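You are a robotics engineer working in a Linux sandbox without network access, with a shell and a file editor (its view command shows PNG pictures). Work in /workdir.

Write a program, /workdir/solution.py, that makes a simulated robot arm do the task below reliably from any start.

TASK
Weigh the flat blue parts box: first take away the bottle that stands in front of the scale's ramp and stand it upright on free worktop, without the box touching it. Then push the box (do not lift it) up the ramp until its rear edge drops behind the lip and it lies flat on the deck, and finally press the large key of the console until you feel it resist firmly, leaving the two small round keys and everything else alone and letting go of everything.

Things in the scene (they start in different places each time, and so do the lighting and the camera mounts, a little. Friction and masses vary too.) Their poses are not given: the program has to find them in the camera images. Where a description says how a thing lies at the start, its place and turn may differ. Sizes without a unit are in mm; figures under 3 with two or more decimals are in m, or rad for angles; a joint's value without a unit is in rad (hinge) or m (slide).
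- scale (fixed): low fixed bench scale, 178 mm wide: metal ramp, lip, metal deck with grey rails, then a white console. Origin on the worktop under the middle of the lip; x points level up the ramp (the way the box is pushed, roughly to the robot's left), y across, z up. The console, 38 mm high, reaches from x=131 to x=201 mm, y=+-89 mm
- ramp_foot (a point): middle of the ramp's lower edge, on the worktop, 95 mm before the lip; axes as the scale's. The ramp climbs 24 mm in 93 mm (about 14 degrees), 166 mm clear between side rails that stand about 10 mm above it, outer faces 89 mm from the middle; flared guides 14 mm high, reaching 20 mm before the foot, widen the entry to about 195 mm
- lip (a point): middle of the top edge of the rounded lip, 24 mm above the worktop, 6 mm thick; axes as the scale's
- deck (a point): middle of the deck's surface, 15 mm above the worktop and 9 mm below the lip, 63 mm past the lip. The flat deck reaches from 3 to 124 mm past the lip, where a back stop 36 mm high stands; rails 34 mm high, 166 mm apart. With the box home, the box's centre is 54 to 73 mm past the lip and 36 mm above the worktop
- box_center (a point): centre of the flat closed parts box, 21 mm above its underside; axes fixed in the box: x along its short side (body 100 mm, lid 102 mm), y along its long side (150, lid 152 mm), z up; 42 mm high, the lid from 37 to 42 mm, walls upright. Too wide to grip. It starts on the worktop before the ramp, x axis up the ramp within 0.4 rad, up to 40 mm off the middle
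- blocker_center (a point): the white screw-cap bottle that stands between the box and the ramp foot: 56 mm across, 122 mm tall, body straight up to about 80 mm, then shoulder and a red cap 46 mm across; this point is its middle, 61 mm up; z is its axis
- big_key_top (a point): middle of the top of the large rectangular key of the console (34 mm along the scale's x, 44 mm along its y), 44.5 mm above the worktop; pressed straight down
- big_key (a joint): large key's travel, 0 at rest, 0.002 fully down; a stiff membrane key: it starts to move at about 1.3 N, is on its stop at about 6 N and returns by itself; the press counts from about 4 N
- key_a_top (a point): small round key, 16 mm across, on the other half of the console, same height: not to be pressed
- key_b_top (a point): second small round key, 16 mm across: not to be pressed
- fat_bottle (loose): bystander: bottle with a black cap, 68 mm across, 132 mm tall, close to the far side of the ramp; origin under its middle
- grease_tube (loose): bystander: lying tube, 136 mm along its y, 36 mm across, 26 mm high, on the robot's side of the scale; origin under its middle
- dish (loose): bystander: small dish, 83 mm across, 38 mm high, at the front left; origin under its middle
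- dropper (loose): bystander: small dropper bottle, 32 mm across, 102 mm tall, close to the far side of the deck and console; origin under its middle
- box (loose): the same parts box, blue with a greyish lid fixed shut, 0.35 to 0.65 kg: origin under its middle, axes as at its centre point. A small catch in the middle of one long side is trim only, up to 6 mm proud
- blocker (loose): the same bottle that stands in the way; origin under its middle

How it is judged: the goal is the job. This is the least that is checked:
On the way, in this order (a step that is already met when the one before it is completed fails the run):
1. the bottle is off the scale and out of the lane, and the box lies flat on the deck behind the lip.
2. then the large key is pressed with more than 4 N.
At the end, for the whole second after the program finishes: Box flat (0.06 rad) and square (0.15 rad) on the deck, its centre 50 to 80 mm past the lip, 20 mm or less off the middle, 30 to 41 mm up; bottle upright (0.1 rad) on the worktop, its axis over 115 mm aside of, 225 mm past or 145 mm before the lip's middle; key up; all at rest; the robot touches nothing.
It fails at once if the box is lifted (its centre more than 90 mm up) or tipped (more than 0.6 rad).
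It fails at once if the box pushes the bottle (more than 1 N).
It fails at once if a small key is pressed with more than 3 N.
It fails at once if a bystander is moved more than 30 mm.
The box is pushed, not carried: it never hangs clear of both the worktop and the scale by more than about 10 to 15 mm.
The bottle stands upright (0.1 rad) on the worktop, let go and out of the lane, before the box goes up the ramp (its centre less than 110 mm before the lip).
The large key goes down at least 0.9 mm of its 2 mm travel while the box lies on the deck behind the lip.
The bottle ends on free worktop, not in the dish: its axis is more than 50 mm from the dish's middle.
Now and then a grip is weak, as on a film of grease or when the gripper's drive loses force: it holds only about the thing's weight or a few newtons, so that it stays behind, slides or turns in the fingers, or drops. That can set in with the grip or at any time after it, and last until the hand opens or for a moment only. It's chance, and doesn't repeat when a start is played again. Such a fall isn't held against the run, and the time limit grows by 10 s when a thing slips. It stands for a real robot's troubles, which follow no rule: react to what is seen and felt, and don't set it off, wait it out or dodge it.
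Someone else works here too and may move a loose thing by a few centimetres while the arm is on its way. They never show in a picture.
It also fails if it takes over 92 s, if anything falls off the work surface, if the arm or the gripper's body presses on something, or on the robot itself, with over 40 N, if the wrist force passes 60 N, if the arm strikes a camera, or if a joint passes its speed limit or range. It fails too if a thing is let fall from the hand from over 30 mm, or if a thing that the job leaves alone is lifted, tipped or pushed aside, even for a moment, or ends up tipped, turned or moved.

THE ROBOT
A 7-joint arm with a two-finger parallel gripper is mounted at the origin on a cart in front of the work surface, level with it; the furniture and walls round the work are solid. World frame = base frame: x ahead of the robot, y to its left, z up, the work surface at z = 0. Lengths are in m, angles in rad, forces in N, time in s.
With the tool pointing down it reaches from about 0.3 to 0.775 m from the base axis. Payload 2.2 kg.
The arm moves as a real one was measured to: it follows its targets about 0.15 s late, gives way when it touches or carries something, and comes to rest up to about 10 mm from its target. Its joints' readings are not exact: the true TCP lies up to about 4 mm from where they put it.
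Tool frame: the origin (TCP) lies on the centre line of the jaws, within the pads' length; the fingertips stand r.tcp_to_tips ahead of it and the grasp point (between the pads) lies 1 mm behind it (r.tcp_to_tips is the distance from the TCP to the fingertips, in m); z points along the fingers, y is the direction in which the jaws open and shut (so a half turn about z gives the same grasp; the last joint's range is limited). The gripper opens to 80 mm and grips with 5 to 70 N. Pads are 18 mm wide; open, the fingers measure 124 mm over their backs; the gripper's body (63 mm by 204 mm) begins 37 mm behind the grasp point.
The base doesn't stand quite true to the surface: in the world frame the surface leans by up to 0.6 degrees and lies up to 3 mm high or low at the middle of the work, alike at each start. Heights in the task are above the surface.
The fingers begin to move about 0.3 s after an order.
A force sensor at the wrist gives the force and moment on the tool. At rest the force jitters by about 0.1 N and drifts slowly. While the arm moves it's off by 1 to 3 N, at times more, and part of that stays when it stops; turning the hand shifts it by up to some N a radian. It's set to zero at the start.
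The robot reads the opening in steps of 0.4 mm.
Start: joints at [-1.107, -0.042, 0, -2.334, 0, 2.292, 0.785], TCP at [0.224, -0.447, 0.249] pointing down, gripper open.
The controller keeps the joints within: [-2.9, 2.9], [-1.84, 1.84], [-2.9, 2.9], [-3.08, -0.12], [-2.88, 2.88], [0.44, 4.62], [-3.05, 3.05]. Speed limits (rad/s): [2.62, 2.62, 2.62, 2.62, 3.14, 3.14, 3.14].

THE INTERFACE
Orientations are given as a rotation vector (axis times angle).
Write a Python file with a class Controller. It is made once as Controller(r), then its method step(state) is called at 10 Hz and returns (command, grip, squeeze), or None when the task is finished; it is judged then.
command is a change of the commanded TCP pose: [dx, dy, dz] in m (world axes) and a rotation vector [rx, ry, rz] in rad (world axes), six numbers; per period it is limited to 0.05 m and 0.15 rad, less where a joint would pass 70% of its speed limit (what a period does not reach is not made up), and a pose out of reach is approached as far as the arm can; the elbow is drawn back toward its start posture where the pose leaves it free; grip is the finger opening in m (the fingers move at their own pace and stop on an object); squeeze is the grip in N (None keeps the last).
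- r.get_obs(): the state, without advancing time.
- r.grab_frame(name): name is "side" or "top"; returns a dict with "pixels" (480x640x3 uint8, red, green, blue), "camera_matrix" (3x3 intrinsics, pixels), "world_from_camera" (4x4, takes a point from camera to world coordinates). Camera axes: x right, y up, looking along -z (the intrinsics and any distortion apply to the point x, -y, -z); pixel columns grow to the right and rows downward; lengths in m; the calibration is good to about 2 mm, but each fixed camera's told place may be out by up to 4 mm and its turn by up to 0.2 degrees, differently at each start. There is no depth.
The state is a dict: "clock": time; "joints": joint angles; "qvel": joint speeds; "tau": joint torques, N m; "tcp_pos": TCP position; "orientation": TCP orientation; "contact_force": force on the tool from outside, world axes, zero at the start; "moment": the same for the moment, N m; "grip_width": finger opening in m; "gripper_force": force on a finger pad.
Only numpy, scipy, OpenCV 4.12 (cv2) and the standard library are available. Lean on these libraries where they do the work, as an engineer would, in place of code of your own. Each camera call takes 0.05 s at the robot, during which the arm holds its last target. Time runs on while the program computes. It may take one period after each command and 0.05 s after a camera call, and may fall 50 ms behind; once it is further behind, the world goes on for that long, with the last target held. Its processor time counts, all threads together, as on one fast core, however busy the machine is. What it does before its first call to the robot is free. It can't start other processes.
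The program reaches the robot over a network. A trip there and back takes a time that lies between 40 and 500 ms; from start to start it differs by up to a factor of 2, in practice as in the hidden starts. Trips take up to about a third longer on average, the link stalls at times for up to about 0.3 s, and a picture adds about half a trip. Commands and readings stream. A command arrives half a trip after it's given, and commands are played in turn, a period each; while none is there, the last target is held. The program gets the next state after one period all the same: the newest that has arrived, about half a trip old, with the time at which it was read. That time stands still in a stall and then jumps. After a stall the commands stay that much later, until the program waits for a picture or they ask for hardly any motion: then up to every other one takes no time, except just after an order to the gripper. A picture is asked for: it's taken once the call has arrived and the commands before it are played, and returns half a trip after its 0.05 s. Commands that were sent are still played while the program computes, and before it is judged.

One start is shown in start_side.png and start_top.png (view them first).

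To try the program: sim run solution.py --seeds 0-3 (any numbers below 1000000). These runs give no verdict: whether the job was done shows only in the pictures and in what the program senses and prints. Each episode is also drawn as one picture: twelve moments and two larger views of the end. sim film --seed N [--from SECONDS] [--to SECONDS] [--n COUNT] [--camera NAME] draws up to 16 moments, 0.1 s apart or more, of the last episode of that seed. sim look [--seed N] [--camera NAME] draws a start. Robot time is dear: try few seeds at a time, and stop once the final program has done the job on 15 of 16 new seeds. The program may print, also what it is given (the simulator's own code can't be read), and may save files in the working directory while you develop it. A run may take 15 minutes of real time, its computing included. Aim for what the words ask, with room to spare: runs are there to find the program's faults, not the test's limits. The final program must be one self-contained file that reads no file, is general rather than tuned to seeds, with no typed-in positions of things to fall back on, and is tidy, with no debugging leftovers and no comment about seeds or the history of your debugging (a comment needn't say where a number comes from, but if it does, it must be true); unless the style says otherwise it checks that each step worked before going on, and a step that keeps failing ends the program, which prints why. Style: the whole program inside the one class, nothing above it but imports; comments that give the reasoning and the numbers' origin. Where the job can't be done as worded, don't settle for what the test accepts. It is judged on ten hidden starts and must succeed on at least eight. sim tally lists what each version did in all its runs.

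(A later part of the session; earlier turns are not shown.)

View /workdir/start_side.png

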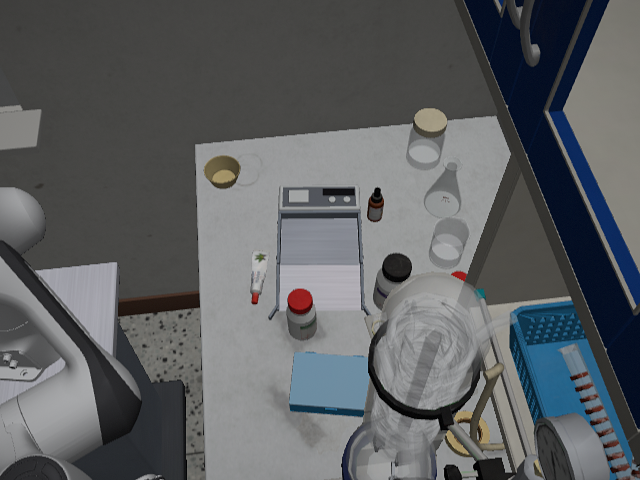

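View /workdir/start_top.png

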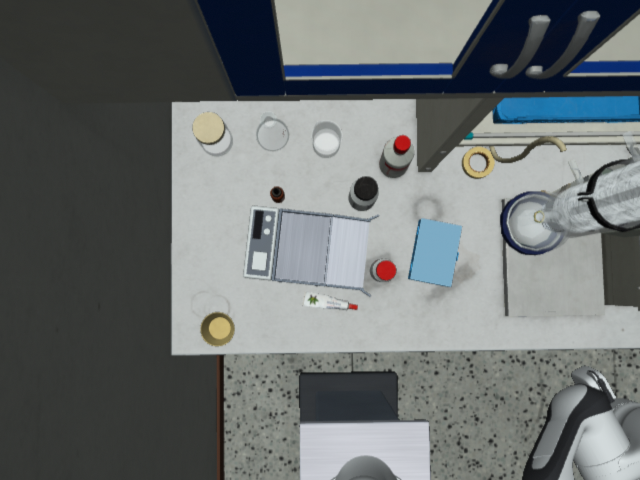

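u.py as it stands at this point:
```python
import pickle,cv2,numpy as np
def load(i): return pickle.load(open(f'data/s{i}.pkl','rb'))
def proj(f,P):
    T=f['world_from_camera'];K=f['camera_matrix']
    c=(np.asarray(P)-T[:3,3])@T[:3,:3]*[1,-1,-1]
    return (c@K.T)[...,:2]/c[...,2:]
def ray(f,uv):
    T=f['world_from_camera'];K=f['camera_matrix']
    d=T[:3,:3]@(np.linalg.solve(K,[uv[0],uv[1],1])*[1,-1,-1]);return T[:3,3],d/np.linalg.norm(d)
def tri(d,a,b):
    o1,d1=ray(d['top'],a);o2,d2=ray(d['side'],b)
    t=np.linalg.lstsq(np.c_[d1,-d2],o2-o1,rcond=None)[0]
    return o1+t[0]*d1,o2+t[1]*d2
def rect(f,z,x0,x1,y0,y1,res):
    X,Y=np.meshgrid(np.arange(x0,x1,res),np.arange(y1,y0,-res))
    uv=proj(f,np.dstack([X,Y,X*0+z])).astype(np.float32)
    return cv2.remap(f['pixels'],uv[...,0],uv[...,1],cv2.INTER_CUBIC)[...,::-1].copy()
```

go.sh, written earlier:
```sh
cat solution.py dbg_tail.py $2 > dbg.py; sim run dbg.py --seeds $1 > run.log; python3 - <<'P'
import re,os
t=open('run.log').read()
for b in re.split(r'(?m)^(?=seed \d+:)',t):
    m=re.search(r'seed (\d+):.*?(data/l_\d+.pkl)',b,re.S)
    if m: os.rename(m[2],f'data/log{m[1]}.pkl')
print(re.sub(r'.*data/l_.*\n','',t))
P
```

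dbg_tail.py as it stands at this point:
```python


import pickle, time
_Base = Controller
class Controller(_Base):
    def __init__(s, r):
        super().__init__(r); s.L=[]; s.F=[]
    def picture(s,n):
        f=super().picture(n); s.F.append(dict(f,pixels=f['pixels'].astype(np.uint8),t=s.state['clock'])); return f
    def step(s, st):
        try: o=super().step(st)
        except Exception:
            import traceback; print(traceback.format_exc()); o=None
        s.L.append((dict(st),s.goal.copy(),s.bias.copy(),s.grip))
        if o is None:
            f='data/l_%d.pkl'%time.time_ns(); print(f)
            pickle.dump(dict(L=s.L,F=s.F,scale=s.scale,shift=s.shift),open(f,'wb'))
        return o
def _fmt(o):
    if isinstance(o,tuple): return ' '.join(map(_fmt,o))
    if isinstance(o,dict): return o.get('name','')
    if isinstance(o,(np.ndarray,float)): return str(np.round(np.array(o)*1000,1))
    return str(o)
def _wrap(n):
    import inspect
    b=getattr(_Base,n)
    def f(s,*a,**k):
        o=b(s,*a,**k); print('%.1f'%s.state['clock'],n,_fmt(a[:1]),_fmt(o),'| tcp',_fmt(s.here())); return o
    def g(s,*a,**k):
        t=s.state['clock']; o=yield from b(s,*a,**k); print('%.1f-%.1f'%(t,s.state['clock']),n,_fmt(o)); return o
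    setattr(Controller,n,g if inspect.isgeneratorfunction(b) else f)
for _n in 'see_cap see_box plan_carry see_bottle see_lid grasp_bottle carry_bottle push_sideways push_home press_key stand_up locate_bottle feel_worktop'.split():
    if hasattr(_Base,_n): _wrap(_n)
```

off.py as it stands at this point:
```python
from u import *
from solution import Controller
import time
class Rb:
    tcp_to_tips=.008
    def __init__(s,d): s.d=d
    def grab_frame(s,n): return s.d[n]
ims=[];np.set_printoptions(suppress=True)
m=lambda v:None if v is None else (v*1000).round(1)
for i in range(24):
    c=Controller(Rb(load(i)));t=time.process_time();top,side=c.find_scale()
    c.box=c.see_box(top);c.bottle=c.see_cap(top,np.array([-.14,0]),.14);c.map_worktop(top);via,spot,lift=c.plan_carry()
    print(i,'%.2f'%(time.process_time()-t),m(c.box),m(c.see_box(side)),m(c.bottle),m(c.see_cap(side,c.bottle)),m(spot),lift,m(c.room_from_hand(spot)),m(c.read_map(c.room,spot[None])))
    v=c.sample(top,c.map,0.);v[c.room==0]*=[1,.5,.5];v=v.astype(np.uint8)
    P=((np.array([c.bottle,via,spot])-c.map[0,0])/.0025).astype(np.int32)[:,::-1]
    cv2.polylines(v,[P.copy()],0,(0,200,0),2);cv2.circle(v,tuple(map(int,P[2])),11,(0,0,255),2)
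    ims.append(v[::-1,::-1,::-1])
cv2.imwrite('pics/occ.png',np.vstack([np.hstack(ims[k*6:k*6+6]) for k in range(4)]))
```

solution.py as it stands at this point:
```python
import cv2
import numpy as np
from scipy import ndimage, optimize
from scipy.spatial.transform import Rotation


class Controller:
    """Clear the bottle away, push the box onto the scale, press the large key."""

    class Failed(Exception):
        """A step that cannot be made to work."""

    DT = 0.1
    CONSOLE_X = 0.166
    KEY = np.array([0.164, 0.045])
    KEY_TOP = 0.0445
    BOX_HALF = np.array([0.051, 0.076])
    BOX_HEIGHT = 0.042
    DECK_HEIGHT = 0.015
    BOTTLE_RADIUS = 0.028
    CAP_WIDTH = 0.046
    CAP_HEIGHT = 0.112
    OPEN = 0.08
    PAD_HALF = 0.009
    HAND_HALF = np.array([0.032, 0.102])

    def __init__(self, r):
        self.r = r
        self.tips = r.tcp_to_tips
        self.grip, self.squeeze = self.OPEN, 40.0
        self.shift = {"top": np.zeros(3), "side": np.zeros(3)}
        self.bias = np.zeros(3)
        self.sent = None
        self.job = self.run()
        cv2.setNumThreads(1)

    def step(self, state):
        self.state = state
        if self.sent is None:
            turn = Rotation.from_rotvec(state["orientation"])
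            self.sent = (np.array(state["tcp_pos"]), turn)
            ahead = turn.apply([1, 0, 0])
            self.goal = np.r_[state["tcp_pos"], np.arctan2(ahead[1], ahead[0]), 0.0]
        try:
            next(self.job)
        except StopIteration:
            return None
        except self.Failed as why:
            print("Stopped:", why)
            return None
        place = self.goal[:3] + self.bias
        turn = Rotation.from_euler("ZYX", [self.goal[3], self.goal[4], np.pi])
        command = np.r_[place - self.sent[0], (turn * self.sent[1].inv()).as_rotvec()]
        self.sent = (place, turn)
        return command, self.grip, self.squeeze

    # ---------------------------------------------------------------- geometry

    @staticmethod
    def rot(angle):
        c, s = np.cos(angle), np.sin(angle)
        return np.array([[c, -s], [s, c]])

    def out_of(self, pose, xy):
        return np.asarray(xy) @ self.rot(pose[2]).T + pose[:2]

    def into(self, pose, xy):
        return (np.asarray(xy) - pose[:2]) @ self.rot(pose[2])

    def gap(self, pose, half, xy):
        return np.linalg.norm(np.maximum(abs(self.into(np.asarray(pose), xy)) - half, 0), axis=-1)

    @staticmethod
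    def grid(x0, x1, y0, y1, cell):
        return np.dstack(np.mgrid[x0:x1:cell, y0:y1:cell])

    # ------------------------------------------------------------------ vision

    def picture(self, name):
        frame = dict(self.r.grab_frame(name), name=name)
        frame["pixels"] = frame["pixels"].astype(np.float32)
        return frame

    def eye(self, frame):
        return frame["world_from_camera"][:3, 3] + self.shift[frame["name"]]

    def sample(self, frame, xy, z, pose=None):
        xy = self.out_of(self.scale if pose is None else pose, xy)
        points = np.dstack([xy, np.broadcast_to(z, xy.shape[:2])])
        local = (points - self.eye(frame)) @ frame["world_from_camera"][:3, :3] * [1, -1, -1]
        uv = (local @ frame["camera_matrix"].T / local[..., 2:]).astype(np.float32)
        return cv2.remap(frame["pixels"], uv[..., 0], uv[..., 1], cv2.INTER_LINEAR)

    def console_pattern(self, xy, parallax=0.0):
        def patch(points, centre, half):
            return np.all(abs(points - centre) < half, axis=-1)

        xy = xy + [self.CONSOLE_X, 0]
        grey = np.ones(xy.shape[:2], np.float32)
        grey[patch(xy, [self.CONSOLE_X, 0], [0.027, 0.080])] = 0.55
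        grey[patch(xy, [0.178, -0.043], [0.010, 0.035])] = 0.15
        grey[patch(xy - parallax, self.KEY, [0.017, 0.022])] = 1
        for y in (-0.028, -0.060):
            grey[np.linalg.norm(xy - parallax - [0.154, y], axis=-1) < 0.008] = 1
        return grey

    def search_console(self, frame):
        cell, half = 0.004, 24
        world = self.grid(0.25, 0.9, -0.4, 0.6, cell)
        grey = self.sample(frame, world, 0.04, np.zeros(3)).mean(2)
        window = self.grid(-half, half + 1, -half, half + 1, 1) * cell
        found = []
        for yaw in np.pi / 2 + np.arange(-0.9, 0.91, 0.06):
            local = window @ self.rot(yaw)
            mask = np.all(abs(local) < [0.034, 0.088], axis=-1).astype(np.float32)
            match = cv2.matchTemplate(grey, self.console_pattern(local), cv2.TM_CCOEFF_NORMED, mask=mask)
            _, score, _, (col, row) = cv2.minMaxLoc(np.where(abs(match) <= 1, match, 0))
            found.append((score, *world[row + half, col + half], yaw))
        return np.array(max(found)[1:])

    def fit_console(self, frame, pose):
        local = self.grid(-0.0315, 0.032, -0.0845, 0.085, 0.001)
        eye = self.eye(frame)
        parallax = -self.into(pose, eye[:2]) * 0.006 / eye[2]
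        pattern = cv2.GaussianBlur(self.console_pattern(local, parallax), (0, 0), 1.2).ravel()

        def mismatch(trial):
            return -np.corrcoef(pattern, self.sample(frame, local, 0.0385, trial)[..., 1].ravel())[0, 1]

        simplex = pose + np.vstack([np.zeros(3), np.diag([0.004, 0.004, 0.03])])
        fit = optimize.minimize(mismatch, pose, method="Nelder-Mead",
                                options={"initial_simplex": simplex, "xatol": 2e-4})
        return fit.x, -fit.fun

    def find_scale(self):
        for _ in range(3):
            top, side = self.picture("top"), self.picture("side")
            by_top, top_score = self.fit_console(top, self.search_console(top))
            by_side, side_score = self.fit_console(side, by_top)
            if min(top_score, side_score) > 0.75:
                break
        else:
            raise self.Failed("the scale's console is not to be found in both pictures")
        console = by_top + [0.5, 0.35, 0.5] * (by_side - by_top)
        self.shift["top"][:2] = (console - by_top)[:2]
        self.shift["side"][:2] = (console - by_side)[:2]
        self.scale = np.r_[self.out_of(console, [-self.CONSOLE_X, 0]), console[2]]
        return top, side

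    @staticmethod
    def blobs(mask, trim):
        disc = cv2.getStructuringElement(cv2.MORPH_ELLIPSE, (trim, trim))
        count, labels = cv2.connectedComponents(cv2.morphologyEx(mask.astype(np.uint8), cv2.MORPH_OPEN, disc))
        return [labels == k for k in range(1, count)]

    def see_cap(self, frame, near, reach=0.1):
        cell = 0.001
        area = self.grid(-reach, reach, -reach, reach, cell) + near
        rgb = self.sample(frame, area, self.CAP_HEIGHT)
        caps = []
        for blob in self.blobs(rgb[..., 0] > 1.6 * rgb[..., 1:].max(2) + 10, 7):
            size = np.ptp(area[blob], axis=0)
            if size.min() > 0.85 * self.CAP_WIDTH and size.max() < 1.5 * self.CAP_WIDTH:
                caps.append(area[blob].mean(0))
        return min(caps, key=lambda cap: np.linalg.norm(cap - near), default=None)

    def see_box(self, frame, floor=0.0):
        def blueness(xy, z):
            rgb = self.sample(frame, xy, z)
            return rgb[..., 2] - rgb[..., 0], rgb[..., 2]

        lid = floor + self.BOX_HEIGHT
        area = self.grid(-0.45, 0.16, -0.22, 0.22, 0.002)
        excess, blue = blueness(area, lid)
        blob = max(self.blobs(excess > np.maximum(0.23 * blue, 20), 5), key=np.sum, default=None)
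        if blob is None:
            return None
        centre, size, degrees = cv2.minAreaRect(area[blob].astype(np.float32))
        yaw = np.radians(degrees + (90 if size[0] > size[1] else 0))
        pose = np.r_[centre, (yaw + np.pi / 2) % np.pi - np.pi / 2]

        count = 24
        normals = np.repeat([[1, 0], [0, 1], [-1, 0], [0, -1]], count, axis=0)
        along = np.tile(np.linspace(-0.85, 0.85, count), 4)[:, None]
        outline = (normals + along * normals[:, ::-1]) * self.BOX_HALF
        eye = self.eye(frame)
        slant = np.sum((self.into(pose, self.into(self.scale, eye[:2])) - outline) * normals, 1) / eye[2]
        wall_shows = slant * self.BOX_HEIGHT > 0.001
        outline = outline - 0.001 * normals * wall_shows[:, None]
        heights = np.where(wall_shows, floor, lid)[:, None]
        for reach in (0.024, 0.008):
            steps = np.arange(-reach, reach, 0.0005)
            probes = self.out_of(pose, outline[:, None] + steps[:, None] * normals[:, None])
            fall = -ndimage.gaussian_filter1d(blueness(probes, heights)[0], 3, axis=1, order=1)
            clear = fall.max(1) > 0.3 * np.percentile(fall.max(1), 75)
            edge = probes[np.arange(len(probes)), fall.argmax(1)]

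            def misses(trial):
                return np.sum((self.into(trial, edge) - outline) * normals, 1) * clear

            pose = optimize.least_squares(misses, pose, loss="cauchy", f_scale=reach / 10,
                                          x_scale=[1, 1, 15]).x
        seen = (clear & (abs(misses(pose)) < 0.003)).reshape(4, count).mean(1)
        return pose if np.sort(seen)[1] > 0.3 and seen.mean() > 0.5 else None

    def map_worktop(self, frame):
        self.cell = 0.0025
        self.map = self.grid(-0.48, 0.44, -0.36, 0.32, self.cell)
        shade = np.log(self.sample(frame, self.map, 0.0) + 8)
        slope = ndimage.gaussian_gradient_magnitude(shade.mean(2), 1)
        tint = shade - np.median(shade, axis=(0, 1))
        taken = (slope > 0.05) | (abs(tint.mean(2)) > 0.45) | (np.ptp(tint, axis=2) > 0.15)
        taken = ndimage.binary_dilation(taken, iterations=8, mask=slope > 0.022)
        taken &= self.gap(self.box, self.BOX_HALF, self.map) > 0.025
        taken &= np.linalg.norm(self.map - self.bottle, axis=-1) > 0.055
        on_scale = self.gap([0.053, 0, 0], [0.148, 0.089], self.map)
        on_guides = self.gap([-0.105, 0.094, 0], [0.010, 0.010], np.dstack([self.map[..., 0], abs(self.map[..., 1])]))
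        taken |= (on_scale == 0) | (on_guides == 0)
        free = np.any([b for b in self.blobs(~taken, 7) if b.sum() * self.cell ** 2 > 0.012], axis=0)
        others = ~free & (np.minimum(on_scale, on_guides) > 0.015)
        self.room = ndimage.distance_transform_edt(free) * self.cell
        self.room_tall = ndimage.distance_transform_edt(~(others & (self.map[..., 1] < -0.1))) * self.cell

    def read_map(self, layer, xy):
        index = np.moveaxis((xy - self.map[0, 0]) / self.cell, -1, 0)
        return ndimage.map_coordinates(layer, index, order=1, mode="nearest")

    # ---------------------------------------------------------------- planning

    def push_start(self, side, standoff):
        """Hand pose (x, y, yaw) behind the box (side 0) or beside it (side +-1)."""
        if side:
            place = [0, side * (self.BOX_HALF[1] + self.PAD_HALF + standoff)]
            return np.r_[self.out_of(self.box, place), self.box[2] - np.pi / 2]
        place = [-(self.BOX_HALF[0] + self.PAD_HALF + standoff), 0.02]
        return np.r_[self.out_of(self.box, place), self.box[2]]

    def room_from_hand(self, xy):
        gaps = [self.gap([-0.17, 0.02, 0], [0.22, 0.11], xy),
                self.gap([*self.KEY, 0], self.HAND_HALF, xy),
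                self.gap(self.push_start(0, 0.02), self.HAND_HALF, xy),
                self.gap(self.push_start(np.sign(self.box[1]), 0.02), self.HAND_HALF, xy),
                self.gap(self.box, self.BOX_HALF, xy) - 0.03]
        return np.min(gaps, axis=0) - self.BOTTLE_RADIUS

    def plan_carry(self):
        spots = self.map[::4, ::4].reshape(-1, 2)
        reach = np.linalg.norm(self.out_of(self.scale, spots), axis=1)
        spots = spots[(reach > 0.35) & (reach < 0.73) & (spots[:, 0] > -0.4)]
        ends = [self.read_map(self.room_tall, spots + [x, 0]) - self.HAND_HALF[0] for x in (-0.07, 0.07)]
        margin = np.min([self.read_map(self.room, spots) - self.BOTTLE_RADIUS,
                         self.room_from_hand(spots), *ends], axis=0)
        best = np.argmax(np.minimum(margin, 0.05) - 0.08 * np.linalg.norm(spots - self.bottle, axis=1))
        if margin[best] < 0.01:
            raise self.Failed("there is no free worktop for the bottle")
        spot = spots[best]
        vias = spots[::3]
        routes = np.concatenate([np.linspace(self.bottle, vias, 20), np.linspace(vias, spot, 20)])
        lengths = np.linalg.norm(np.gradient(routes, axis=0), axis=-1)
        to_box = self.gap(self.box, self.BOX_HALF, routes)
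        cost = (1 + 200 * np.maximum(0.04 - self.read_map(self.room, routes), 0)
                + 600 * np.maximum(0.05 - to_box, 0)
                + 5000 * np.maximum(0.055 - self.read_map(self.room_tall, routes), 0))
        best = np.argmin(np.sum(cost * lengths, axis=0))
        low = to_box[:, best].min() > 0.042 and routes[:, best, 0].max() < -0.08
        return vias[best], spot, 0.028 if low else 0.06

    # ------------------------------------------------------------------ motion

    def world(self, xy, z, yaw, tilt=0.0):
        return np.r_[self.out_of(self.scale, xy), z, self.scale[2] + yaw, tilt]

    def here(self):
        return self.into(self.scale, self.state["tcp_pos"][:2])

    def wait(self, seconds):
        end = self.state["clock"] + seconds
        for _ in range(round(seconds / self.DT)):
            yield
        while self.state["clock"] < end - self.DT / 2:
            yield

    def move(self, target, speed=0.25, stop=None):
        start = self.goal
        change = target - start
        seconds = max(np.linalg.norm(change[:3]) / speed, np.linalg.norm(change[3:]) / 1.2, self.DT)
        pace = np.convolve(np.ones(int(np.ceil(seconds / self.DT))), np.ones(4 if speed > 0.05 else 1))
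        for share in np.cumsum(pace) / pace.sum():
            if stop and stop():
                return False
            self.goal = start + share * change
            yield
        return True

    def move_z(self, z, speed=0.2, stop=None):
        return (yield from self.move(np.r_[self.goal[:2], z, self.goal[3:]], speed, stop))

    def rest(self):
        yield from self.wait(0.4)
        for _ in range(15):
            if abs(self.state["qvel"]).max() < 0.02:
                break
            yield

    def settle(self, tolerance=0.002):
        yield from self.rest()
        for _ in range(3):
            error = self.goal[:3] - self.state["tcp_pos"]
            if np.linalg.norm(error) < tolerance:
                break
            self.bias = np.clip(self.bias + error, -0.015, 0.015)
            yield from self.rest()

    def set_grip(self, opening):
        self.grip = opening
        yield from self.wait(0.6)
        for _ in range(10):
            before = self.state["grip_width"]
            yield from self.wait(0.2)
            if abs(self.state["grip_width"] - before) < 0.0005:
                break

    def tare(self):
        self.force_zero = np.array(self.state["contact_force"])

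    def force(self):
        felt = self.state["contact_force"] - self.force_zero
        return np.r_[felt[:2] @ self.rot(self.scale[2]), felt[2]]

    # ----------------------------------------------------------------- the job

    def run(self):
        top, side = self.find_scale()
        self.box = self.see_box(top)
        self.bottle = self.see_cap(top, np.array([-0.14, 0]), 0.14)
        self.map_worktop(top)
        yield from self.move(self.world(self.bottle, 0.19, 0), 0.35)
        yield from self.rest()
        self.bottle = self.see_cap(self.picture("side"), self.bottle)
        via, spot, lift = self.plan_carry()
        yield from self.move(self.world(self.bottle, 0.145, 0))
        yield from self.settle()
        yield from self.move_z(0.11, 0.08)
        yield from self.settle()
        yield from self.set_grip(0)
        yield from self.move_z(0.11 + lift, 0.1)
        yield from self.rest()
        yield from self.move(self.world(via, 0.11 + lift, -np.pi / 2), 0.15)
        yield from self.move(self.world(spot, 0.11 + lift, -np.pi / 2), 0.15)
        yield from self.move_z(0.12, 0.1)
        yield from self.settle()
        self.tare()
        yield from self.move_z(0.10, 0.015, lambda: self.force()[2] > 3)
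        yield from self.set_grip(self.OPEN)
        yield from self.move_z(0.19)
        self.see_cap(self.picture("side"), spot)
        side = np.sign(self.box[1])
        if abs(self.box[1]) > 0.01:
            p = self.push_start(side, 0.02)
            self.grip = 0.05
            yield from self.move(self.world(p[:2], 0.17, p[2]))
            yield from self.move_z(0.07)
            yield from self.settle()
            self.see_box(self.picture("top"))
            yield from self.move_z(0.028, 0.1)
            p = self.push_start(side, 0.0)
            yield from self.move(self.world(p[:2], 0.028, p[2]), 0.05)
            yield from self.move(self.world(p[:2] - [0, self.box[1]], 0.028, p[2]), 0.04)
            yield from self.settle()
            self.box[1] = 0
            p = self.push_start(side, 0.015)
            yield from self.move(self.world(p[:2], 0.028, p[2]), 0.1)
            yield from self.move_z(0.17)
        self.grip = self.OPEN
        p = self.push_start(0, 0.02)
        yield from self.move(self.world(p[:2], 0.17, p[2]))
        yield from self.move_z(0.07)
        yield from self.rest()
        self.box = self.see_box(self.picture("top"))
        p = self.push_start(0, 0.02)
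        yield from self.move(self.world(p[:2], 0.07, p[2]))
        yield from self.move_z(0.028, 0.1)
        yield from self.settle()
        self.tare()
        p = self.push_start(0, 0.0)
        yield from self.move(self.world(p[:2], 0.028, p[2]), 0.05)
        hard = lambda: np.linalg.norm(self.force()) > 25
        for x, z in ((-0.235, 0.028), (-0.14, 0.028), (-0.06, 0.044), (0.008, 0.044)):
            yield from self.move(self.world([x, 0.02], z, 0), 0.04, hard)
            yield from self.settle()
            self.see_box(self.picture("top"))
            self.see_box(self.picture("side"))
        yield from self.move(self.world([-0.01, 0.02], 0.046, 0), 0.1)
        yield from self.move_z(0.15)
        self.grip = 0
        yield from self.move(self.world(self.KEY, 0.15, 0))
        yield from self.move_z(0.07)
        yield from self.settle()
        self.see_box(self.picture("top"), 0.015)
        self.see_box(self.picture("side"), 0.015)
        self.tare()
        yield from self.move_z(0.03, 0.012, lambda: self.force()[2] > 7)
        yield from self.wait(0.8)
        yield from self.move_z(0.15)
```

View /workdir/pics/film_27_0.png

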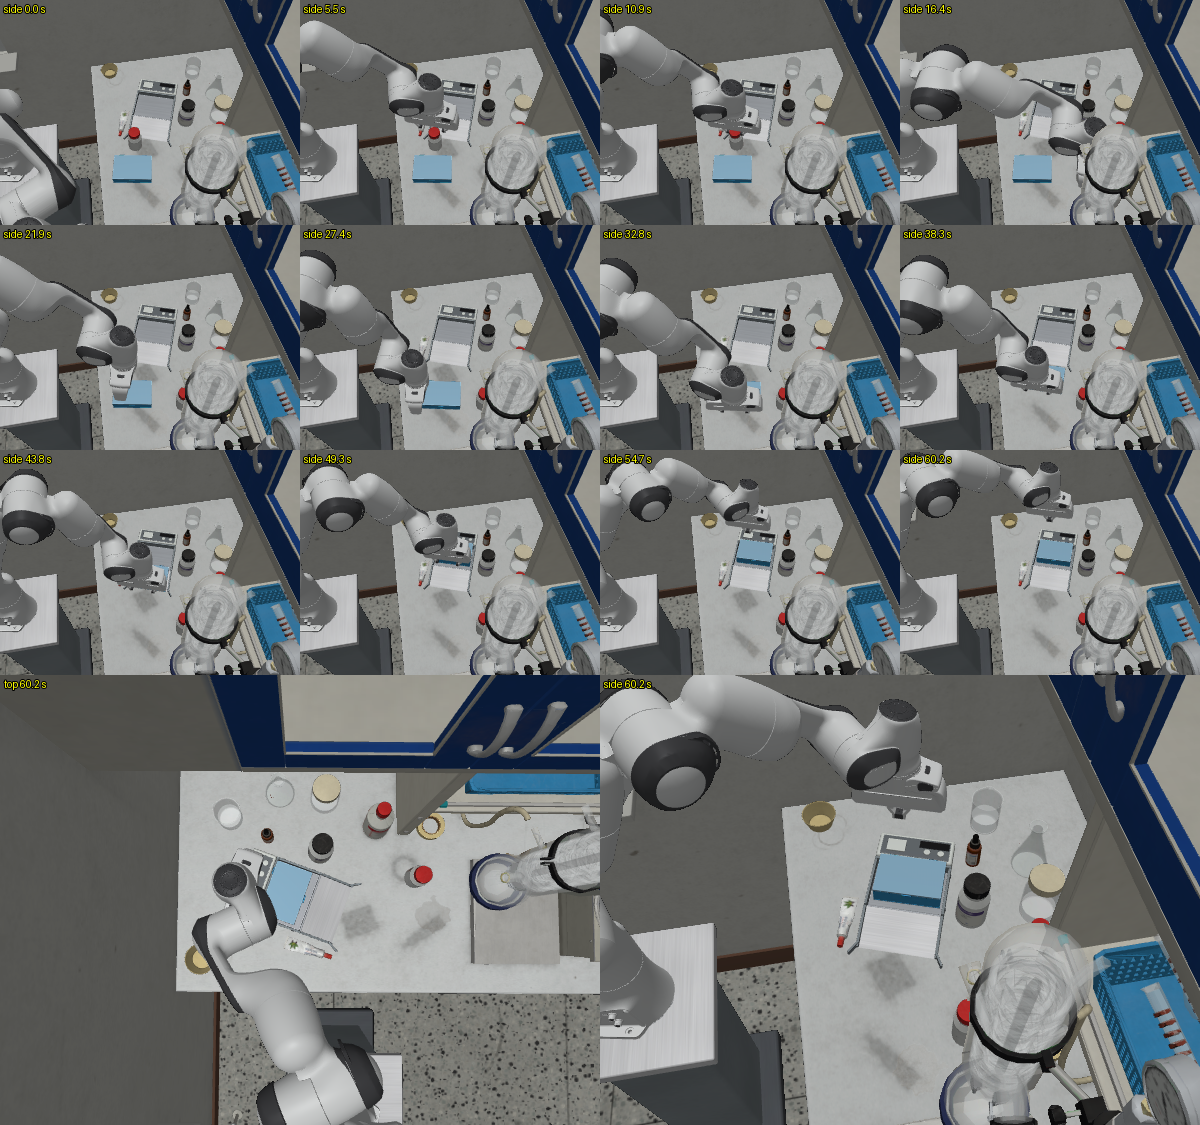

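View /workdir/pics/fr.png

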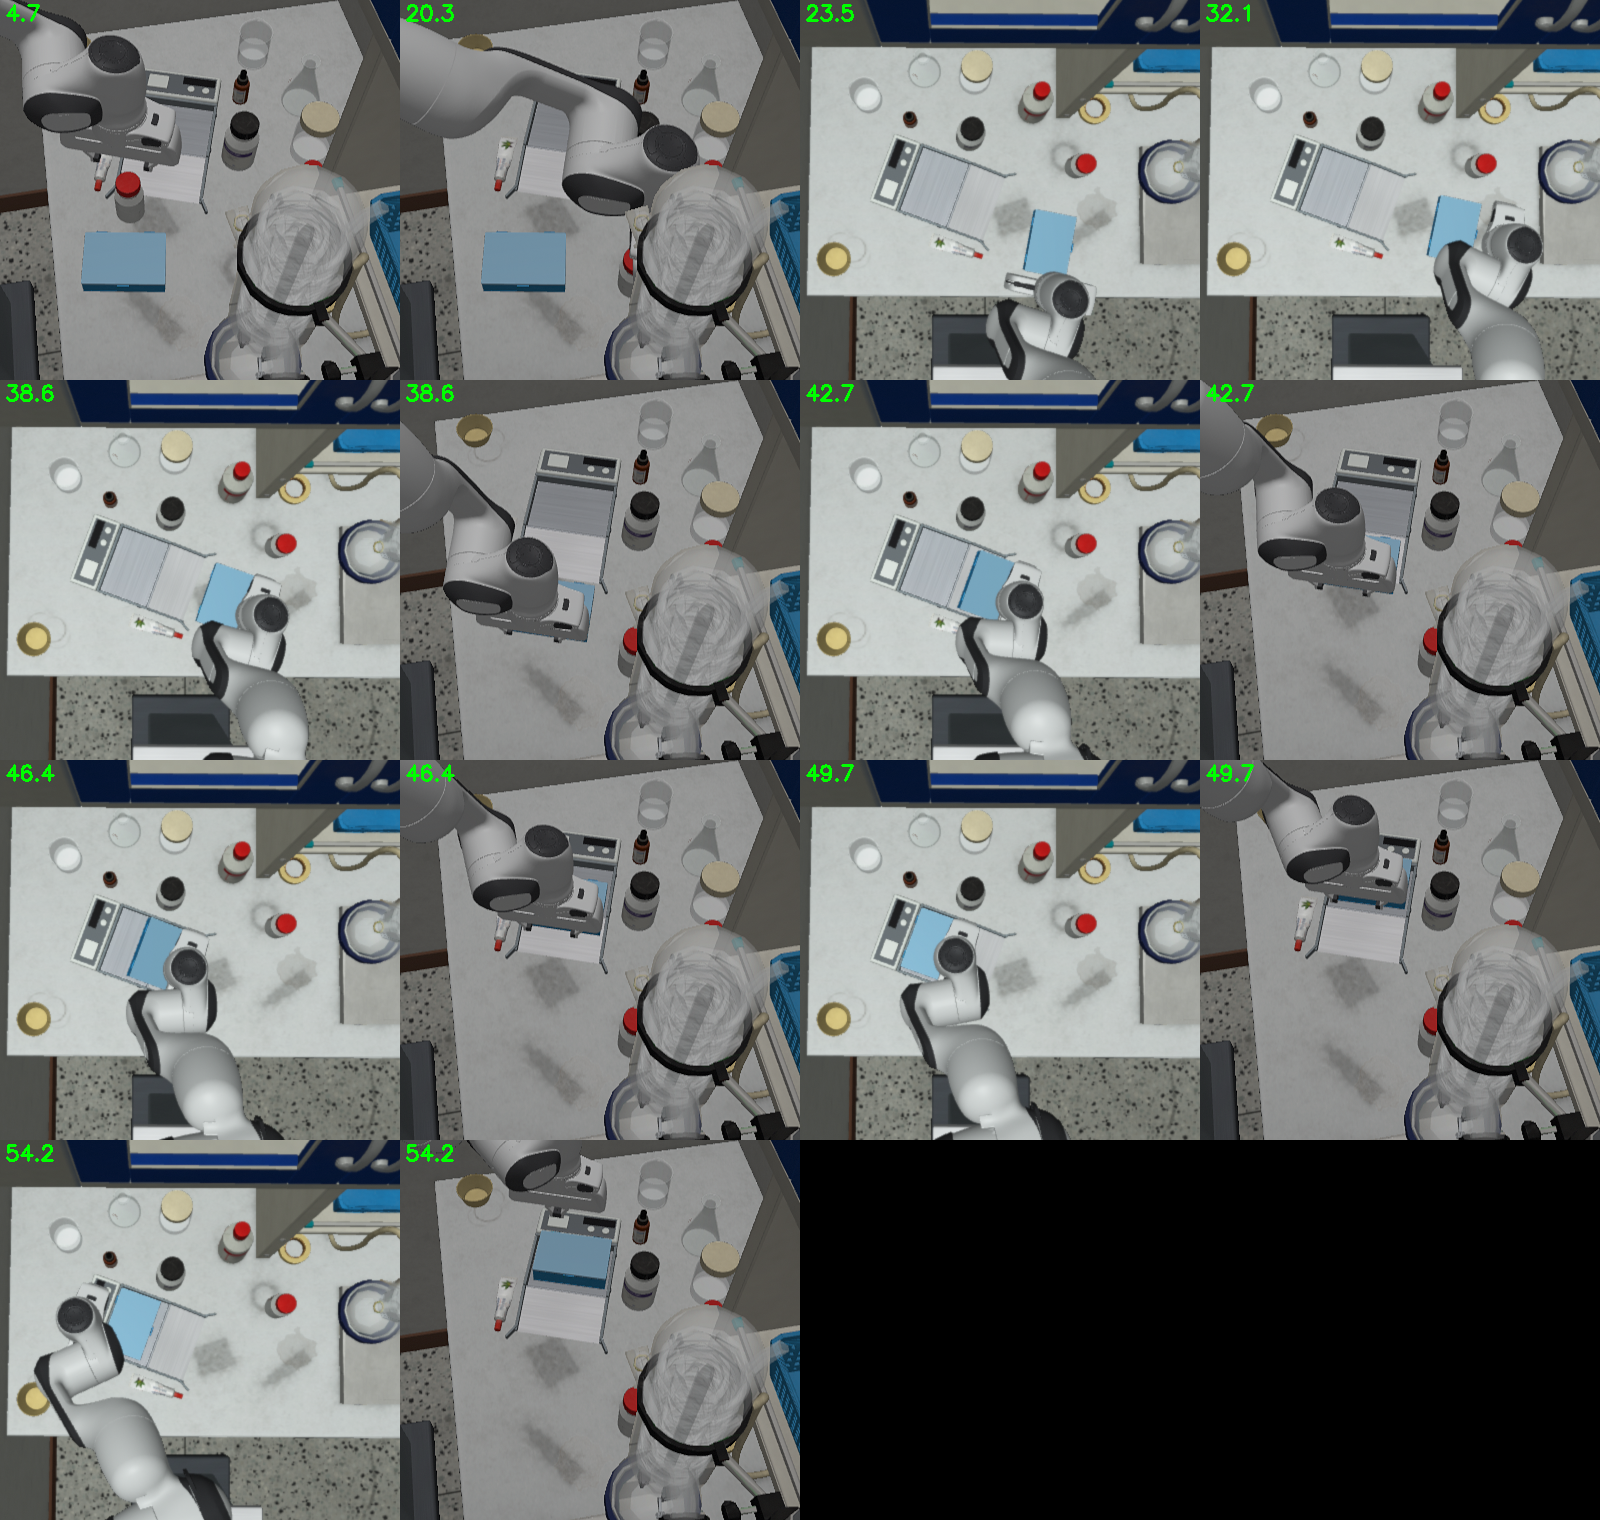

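```bash
cd /workdir; cat > col.py <<'E'
from u import *
from solution import Controller
class Rb:
    tcp_to_tips=.008
    def __init__(s,d): s.d=d
    def grab_frame(s,n): return s.d[n]
O=[];np.set_printoptions(suppress=True,precision=2,linewidth=150);caps=[]
for i in range(24):
    c=Controller(Rb(load(i)));fs=c.find_scale();b=c.see_box(fs[0]);k=c.see_cap(fs[0],np.array([-.14,0]),.14);o=[]
    for f in fs:
        w=np.median(c.sample(f,c.grid(-.3,.25,-.25,.15,.01),0.),(0,1))
        for p,z in((b[:2],.042),([.06,0],.015),([-.03,0],.015)):
            v=np.median(c.sample(f,c.grid(-.02,.02,-.06,.06,.004)+p,z),(0,1))/w
            o.append(min(v[1:])/v[0])
        rgb=c.sample(f,c.grid(-.04,.04,-.035,.035,.001)+k,.112)
        e=c.eye(f);tan=np.linalg.norm(e[:2]-c.out_of(c.scale,k))/(e[2]-.112)
        o.append(rgb[40,35,0]/rgb[40,35,1:].max())
        o.append((rgb[...,0]>1.6*rgb[...,1:].max(2)+10).sum()/(np.pi*23**2+46*20*tan))
    O.append(o)
O=np.array(O);print('lid deck ramp red area');print(O.min(0));print(O.max(0))
E
python3 col.py
```

```text
lid deck ramp red area
[1.29 0.95 0.97 2.57 0.85 1.22 0.96 0.97 2.37 0.71]
[1.36 1.05 1.06 6.88 0.95 1.3  1.04 1.05 5.28 0.91]
```

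```bash
cd /workdir; python3 - <<'E'
s=open('solution.py').read()
def between(a,b,new):
    global s
    i=s.index(a); j=s.index(b,i) if b else len(s)
    s=s[:i]+new+s[j:]
s=s.replace('CAP_HEIGHT = 0.112','CAP_HEIGHT = 0.114\n    GRASP_HEIGHT = 0.109\n    HOVER = 0.19\n    OFF_CENTRE = 0.022\n    STANDOFF = 0.022')
s=s.replace('''        self.bias = np.zeros(3)
''','''        self.white = {}
        self.bias = np.zeros(3)
''',1)
s=s.replace('''        return top, side
''','''        for frame in (top, side):
            around = self.sample(frame, self.grid(-0.3, 0.25, -0.25, 0.15, 0.01), 0.0)
            self.white[frame["name"]] = np.median(around, axis=(0, 1))
        return top

    def colours(self, frame, xy, z):
        return np.moveaxis(self.sample(frame, xy, z) / self.white[frame["name"]], -1, 0)
''')
between('    def see_cap','        count = 24','''    def see_cap(self, frame, near, reach):
        cell = 0.001
        area = self.grid(-reach, reach, -reach, reach, cell) + near
        red, green, blue = self.colours(frame, area, self.CAP_HEIGHT)
        caps = []
        for blob in self.blobs(red > 1.5 * np.maximum(green, blue) + 0.03, 7):
            size = cv2.minAreaRect(area[blob].astype(np.float32))[1]
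            if min(size) > 0.87 * self.CAP_WIDTH and max(size) < 1.4 * self.CAP_WIDTH:
                caps.append(area[blob].mean(0))
        caps = [cap for cap in caps if np.linalg.norm(self.out_of(self.scale, cap)) < 0.775]
        return min(caps, key=lambda cap: np.linalg.norm(cap - near), default=None)

    def see_box(self, frame, partly_hidden=False):
        def blueness(xy, z):
            red, green, blue = self.colours(frame, xy, z)
            return np.minimum(green, blue) - red, red

        area = self.grid(-0.45, 0.16, -0.22, 0.22, 0.002)
        floor = 0.0
        for _ in range(2):
            lid = floor + self.BOX_HEIGHT
            excess, red = blueness(area, lid)
            blob = max(self.blobs(excess > np.maximum(0.14 * red, 0.06), 5), key=np.sum, default=None)
            if blob is None:
                return None
            floor = self.DECK_HEIGHT if area[blob][:, 0].mean() > -0.06 else 0.0
        centre, size, degrees = cv2.minAreaRect(area[blob].astype(np.float32))
        yaw = np.radians(degrees + (90 if size[0] > size[1] else 0))
        pose = np.r_[centre, (yaw + np.pi / 2) % np.pi - np.pi / 2]
        missing = np.maximum(2 * self.BOX_HALF - np.sort(size), 0)
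        if missing.max() > (0.05 if partly_hidden else 0.007):
            return None
        pose[:2] = self.out_of(pose, missing * [-0.5, 0.5])

''')
s=s.replace('for reach in (0.024, 0.008):','for reach in (0.009 if partly_hidden else 0.024, 0.006):')
s=s.replace('''        return pose if np.sort(seen)[1] > 0.3 and seen.mean() > 0.5 else None''','''        enough = seen[:2].min() > 0.4 if partly_hidden else np.sort(seen)[1] > 0.3 and seen.mean() > 0.5
        return pose if enough else None''')
s=s.replace('''            edge = probes[''','''            if partly_hidden:
                clear[2 * count:3 * count] = False
            edge = probes[''')
between('    def push_start','    def room_from_hand','''    def push_pose(self, box, side, standoff=0.0):
        """Hand pose (x, y, yaw) behind the box (side 0) or beside it (side +-1)."""
        if side:
            place = [0, side * (self.BOX_HALF[1] + self.PAD_HALF + standoff)]
            return np.r_[self.out_of(box, place), box[2] - np.pi / 2]
        place = [-(self.BOX_HALF[0] + self.PAD_HALF + standoff), self.OFF_CENTRE]
        return np.r_[self.out_of(box, place), box[2]]

    def hand_room(self, xy, yaw):
        ends = 0.07 * np.stack([-np.sin(yaw), np.cos(yaw)], axis=-1)
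        return np.min([self.read_map(self.room_tall, xy + k * ends) for k in (-1, 0, 1)], axis=0) - self.HAND_HALF[0]

    def side_to_push(self):
        side = np.sign(self.box[1])
        start = self.push_pose(self.box, side, self.STANDOFF)
        possible = self.box[0] < -0.16 and self.hand_room(start[None, :2], start[2])[0] > 0.005
        return side if possible and abs(self.box[1]) > 0.012 else 0

''')
between('                self.gap(self.push_start(0','                self.gap(self.box, self.BOX_HALF, xy) - ','''                self.gap(self.push_pose(self.box, 0, self.STANDOFF), self.HAND_HALF, xy),
                self.gap(self.push_pose(self.box, self.side_to_push(), self.STANDOFF), self.HAND_HALF, xy),
''')
between('        ends = [self.read_map','    # ------------------------------------------------------------------ motion','''        margin = np.min([self.read_map(self.room, spots) - self.BOTTLE_RADIUS, self.room_from_hand(spots),
                         self.hand_room(spots, -np.pi / 2)], axis=0)
        if margin.max() < 0.018:
            raise self.Failed("there is no free worktop for the bottle")
        merit = np.minimum(margin, 0.055) - 0.08 * np.linalg.norm(spots - self.bottle, axis=1)
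        merit -= 0.015 * (spots[:, 0] > -0.1)
        spot = spots[np.argmax(np.where(margin >= 0.018, merit, -1))]
        vias = spots[::3]
        routes = np.concatenate([np.linspace(self.bottle, vias, 20), np.linspace(vias, spot, 20)])
        yaws = -np.pi / 2 * np.minimum(np.arange(40) / 19, 1)[:, None]
        lengths = np.linalg.norm(np.gradient(routes, axis=0), axis=-1)
        to_box = self.gap(self.box, self.BOX_HALF, routes)
        cost = (1 + 400 * np.maximum(0.04 - self.read_map(self.room, routes), 0)
                + 600 * np.maximum(0.05 - to_box, 0)
                + 1000 * np.maximum(0.01 - self.hand_room(routes, yaws), 0) * (routes[..., 0] < -0.16)
                + 5000 * np.maximum(0.05 - self.read_map(self.room_tall, routes), 0))
        best = np.argmin(np.sum(cost * lengths, axis=0))
        low = to_box[:, best].min() > 0.044 and routes[:, best, 0].max() < -0.08
        return vias[best], spot, 0.036 if low else 0.062

''')
between('    def move(self','    def set_grip','''    def move(self, *targets, speed=0.3, stop=None, steer=False):
        route = np.array([self.goal, *targets])
        legs = np.diff(route, axis=0)
        times = np.maximum(np.linalg.norm(legs[:, :3], axis=1) / speed, np.linalg.norm(legs[:, 3:], axis=1) / 1.25)
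        times = np.r_[0, np.cumsum(times + 1e-6)]
        pace = np.convolve(np.ones(int(np.ceil(times[-1] / self.DT))), np.ones(4 if speed > 0.05 else 1))
        trail = [self.goal[:3]]
        for time in times[-1] * np.cumsum(pace) / pace.sum():
            if stop and stop():
                return False
            self.goal = np.array([np.interp(time, times, column) for column in route.T])
            if steer:
                trail.append(self.goal[:3])
                error = min(trail[-12:] - self.state["tcp_pos"], key=np.linalg.norm)
                self.bias = np.clip(self.bias + 0.1 * error, -0.012, 0.012)
            yield
        return True

    def move_z(self, z, speed=0.25, stop=None):
        outward = self.goal[:2] / np.linalg.norm(self.goal[:2])
        rising = z > self.goal[2]
        if rising != self.rising:
            self.bias = np.r_[-0.006 * outward, 0.002] if rising else np.r_[0.004 * outward, -0.001]
        self.rising = rising
        return (yield from self.move(np.r_[self.goal[:2], z, self.goal[3:]], speed=speed, stop=stop))

    def travel(self, pose, z):
        target = self.world(pose[:2], z, pose[2])
        if np.linalg.norm(target[:3] - self.goal[:3]) < 0.05 and abs(target[2] - self.goal[2]) < 0.01:
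            yield from self.move(target, speed=0.15)
            return
        way = np.linspace(self.into(self.scale, self.goal[:2]), pose[:2], 20)
        close = np.linalg.norm(way - self.bottle, axis=1).min() < 0.11
        height = max(z, self.HOVER if close else 0.12)
        if self.goal[2] < height:
            yield from self.move_z(height)
        yield from self.move(np.r_[target[:2], height, target[3:]])
        if z < height:
            yield from self.move_z(z)

    def rest(self):
        yield from self.wait(0.4)
        for _ in range(10):
            before = self.state["tcp_pos"]
            yield from self.wait(0.1)
            if np.linalg.norm(self.state["tcp_pos"] - before) < 0.0006:
                break

    def settle(self, tolerance=0.0025):
        yield from self.rest()
        for _ in range(2):
            error = self.goal[:3] - self.state["tcp_pos"]
            if np.linalg.norm(error) < tolerance:
                break
            self.bias = np.clip(self.bias + error, -0.015, 0.015)
            yield from self.rest()

''')
s=s.replace("        self.sent = None\n","        self.rising = None\n        self.sent = None\n",1)
between('    def run(self)',None,'''    def run(self):
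        top = self.find_scale()
        self.box = self.see_box(top)
        self.bottle = self.see_cap(top, np.array([-0.14, 0]), 0.15)
        if self.box is None or self.bottle is None:
            raise self.Failed("the box or the bottle is not to be seen before the ramp")
        self.map_worktop(top)
        tries = Counter()
        while True:
            action, pose, z = self.next_action()
            tries[action] += 1
            if tries[action] > 5:
                raise self.Failed(f"{action.__name__} keeps failing")
            self.grip = {self.push_sideways: 0.05, self.press_key: 0.0}.get(action, self.OPEN)
            yield from self.travel(pose, z)
            yield from self.wait(0.2)
            if not self.look(action):
                yield from self.survey()
            elif self.next_action()[0] == action:
                if not (yield from action()):
                    print(f"{action.__name__} did not work; looking again")
                    yield from self.survey()
                elif action == self.press_key:
                    return

    def next_action(self):
        if self.room_from_hand(self.bottle) < 0.008:
            return self.move_bottle, np.r_[self.bottle, 0], self.HOVER
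        if self.box[0] > 0.057 and abs(self.box[1]) < 0.015 and abs(self.box[2]) < 0.12:
            return self.press_key, np.r_[self.KEY, 0], 0.075
        side = self.side_to_push()
        start = self.push_pose(self.box, side, self.STANDOFF)
        return self.push_sideways if side else self.push_home, start, 0.07 if self.box[0] < -0.15 else 0.11

    def look(self, action):
        top, side = self.picture("top"), self.picture("side")
        box = self.see_box(top)
        if box is None:
            box = self.see_box(side)
        if box is None and (action == self.push_home or action == self.push_sideways and self.box[1] > 0):
            box = self.see_box(top, partly_hidden=True)
        cap = self.see_cap(top, self.bottle, 0.09)
        if cap is None:
            cap = self.see_cap(side, self.bottle, 0.09)
        if box is not None:
            self.box = box
        if cap is not None:
            self.bottle = cap
        return cap is not None and (box is not None or action == self.move_bottle)

    def survey(self):
        for place in ([-0.36, 0.10], [0.15, 0.15]):
            yield from self.travel(np.r_[place, -np.pi / 4], 0.24)
            yield from self.wait(0.2)
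            top = self.picture("top")
            box, cap = self.see_box(top), self.see_cap(top, self.bottle, 0.25)
            if box is not None and cap is not None:
                self.box, self.bottle = box, cap
                return
        raise self.Failed("the box or the upright bottle is no longer to be seen")

    def holding(self):
        return abs(self.state["grip_width"] - self.CAP_WIDTH) < 0.006

    def move_bottle(self):
        via, spot, lift = self.plan_carry()
        self.tare()
        yield from self.move(self.world(self.bottle, self.HOVER - 0.02, 0), speed=0.15)
        if not (yield from self.move_z(self.GRASP_HEIGHT, 0.08, lambda: self.force()[2] > 7)):
            return False
        yield from self.settle()
        yield from self.set_grip(0.0)
        height = self.GRASP_HEIGHT + lift

        def lost():
            return not self.holding()

        held = yield from self.move_z(height, 0.1, lost)
        if held:
            yield from self.rest()
            held = yield from self.move(self.world(via, height, -np.pi / 2), self.world(spot, height, -np.pi / 2),
                                        speed=0.15, stop=lost)
        if held:
            held = yield from self.set_down()
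        self.bottle = self.here()
        yield from self.set_grip(self.OPEN)
        yield from self.move_z(self.HOVER)
        return held

    def set_down(self):
        yield from self.rest()
        self.tare()

        def ended():
            return self.force()[2] > 3 or not self.holding()

        if (yield from self.move_z(self.GRASP_HEIGHT + 0.01, 0.05, ended)):
            yield from self.move_z(self.GRASP_HEIGHT - 0.015, 0.02, ended)
        return self.holding()

    def lower_beside_box(self, side):
        start = self.push_pose(self.box, side, self.STANDOFF)
        if np.linalg.norm(start[:2] - self.into(self.scale, self.goal[:2])) > 0.003:
            yield from self.travel(start, self.goal[2])
        self.tare()
        return (yield from self.move_z(self.push_height(start[0]), 0.08, lambda: self.force()[2] > 7))

    def push_height(self, x):
        return self.tips + np.interp(x, [-0.14, -0.06], [0.020, 0.036])

    def push(self, *poses):
        targets = [self.world(pose[:2], self.push_height(pose[0]), pose[2]) for pose in poses]
        return (yield from self.move(*targets, speed=0.04, steer=True,
                                     stop=lambda: np.linalg.norm(self.force()) > 22))

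    def back_off(self, direction):
        yield from self.move(self.goal + np.r_[self.rot(self.scale[2]) @ direction * 0.025, 0.006, 0, 0], speed=0.12)

    def push_sideways(self):
        side = self.side_to_push()
        if not (yield from self.lower_beside_box(side)):
            return False
        x, y, yaw = self.box
        aim = np.array([x, 0, yaw])
        done = yield from self.push(self.push_pose(self.box, side), self.push_pose(aim, side))
        if done:
            yield from self.wait(0.3)
        yield from self.back_off([0, side])
        self.box = aim
        return done

    def push_home(self):
        if not (yield from self.lower_beside_box(0)):
            return False
        contact = self.push_pose(self.box, 0)
        lane, ahead = self.OFF_CENTRE, self.BOX_HALF[0] + self.PAD_HALF
        done = yield from self.push(contact)
        x = contact[0]
        if done and x < -0.24:
            x = max(x + 0.03, -0.24)
            done = yield from self.push([x - 0.012, lane, 0], [x, lane, 0])
            yield from self.rest()
            box = self.see_box(self.picture("top"), partly_hidden=True)
            if box is not None:
                done = done and abs(box[1]) < 0.018 and abs(box[2]) < 0.15
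                lane = np.clip(self.here()[1] - box[1], lane - 0.005, lane + 0.008)
                ahead = np.clip(box[0] - self.here()[0], ahead - 0.01, ahead + 0.01)
        if done:
            stations = [station for station in (-0.21, -0.14, -0.06) if station > x + 0.01]
            done = yield from self.push(*([station, lane, 0] for station in stations + [0.067 - ahead]))
            yield from self.wait(0.3 if done else 0)
        self.box = np.array([0.067, 0, 0])
        yield from self.back_off([-1, 0])
        return done

    def press_key(self):
        yield from self.move_z(self.KEY_TOP + self.tips + 0.012, 0.05)
        yield from self.settle()
        self.tare()
        pressed = False
        for _ in range(3):
            yield from self.move_z(self.KEY_TOP + self.tips - 0.028, 0.012, lambda: self.force()[2] > 8)
            yield from self.wait(0.5)
            pressed = self.force()[2] > 8
            if pressed:
                break
        at_key = abs(self.state["tcp_pos"][2] - self.tips - self.KEY_TOP + 0.002) < 0.009
        yield from self.move(np.r_[self.goal[:2], self.KEY_TOP + self.tips + 0.005, self.goal[3:]], speed=0.05)
        yield from self.move_z(0.13)
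        yield from self.rest()
        return pressed and at_key
''')
s='from collections import Counter\n\n'+s
open('solution.py','w').write(s)
E
sed -i 's/see_cap see_box plan_carry/plan_carry move_bottle survey/' dbg_tail.py
cat >> dbg_tail.py <<'E'
def _look(s,a):
    o=_Base.look(s,a); print('%.1f'%s.state['clock'],'look',a.__name__,o,'box',_fmt(s.box),'bottle',_fmt(s.bottle)); return o
Controller.look=_look
def _sb(s,f,partly_hidden=False):
    o=_Base.see_box(s,f,partly_hidden)
    if partly_hidden: print('   partial',_fmt(o),'tcp',_fmt(s.here()))
    return o
Controller.see_box=_sb
E
sed -i 's/top,side=c.find_scale()/top=c.find_scale();side=c.picture("side")/' off.py; python3 off.py | cut -c1-170; bash go.sh 1-4
```

```text
seed 1: ran (37.21 s, 0.24 s of it while the program computed)
  peaks (forces smoothed over 0.04 s; joint_speed as a share of its limit): {'wrist_N': 10.92, 'joint_speed': 0.43}
  printed:
    3.1 look g True box [-255.     2.7  -68.2] bottle [-132.2  -47.4]
    3.1 plan_carry  [-220. -170.] [-230. -160.] 36.0 | tcp [-130.6  -42.1]
    3.1-13.5 move_bottle True
    16.1 look g True box [-255.2    2.9  -70.4] bottle [-231.4 -150.4]
       partial None tcp [-242.3   22.7]
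    16.1-27.8 push_home True
    30.1 look g True box [65.5 -4.4 15.5] bottle [-231.4 -150.4]
    30.1-35.9 press_key True
seed 2: ran (44.13 s, 0.38 s of it while the program computed)
  peaks (forces smoothed over 0.04 s; joint_speed as a share of its limit): {'wrist_N': 12.45, 'joint_speed': 0.44}
  printed:
    3.1 look g True box [-252.8   20.9 -312.8] bottle [-138.3   15.5]
    3.1 plan_carry  [-200. -160.] [-200. -160.] 36.0 | tcp [-136.3   23.9]
    3.1-13.7 move_bottle True
    16.0 look g True box [-251.8   23.7 -315.4] bottle [-198.3 -152.8]
    16.0-19.3 push_sideways True
    22.4 look g True box [-251.4    1.  -314.5] bottle [-198.3 -152.8]
       partial None tcp [-240.4   20.5]
    22.4-34.0 push_home True
    36.3 look g True box [68.2 -4.3 20. ] bottle [-198.3 -152.8]
    36.3-42.7 press_key True
seed 3: ran (36.61 s, 0.23 s of it while the program computed)
  peaks (forces smoothed over 0.04 s; joint_speed as a share of its limit): {'wrist_N': 11.18, 'joint_speed': 0.46}
  printed:
    2.9 look g True box [-257.6    2.4 -241.3] bottle [-130.4  -38.5]
    2.9 plan_carry  [-220. -160.] [-250. -180.] 36.0 | tcp [-128.4  -34.9]
    2.9-13.3 move_bottle True
    15.7 look g True box [-260.1    2.5 -243.6] bottle [-250.1 -179.2]
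       partial None tcp [-243.9   20.5]
    15.7-27.2 push_home True
    29.5 look g True box [57.9  1.  17.5] bottle [-250.1 -179.1]
    29.5-35.3 press_key True
seed 4: ran (37.2 s, 0.26 s of it while the program computed)
  peaks (forces smoothed over 0.04 s; joint_speed as a share of its limit): {'wrist_N': 11.12, 'joint_speed': 0.49}
  printed:
    2.9 look g True box [-251.5   -3.2 -229.4] bottle [-130.3    6.6]
    2.9 plan_carry  [-170. -120.] [-150. -170.] 36.0 | tcp [-132.3   16. ]
    2.9-13.6 move_bottle True
    16.0 look g True box [-2.502e+02 -1.000e-01 -2.375e+02] bottle [-156.  -161.4]
       partial [-179.    -3.2   -2.5] tcp [-240.2   20.3]
    16.0-27.6 push_home True
    29.9 look g True box [67.7 -0.2 21.7] bottle [-156.  -161.4]
    29.9-35.8 press_key True
seed 1 drawn, picture: /workdir/pics/film_31_1.png
seed 2 drawn, picture: /workdir/pics/film_31_2.png
seed 3 drawn, picture: /workdir/pics/film_31_3.png
seed 4 drawn, picture: /workdir/pics/film_31_4.png
4 run

Traceback (most recent call last):
  File "/workdir/off.py", line 13, in <module>
    print(i,'%.2f'%(time.process_time()-t),m(c.box),m(c.see_box(side)),m(c.bottle),m(c.see_cap(side,c.bottle)),m(spot),lift,m(c.room_from_hand(spot)),m(c.read_map(c.room,spot[None])))
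                                                                                     ~~~~~~~~~^^^^^^^^^^^^^^^
TypeError: Controller.see_cap() missing 1 required positional argument: 'reach'
```

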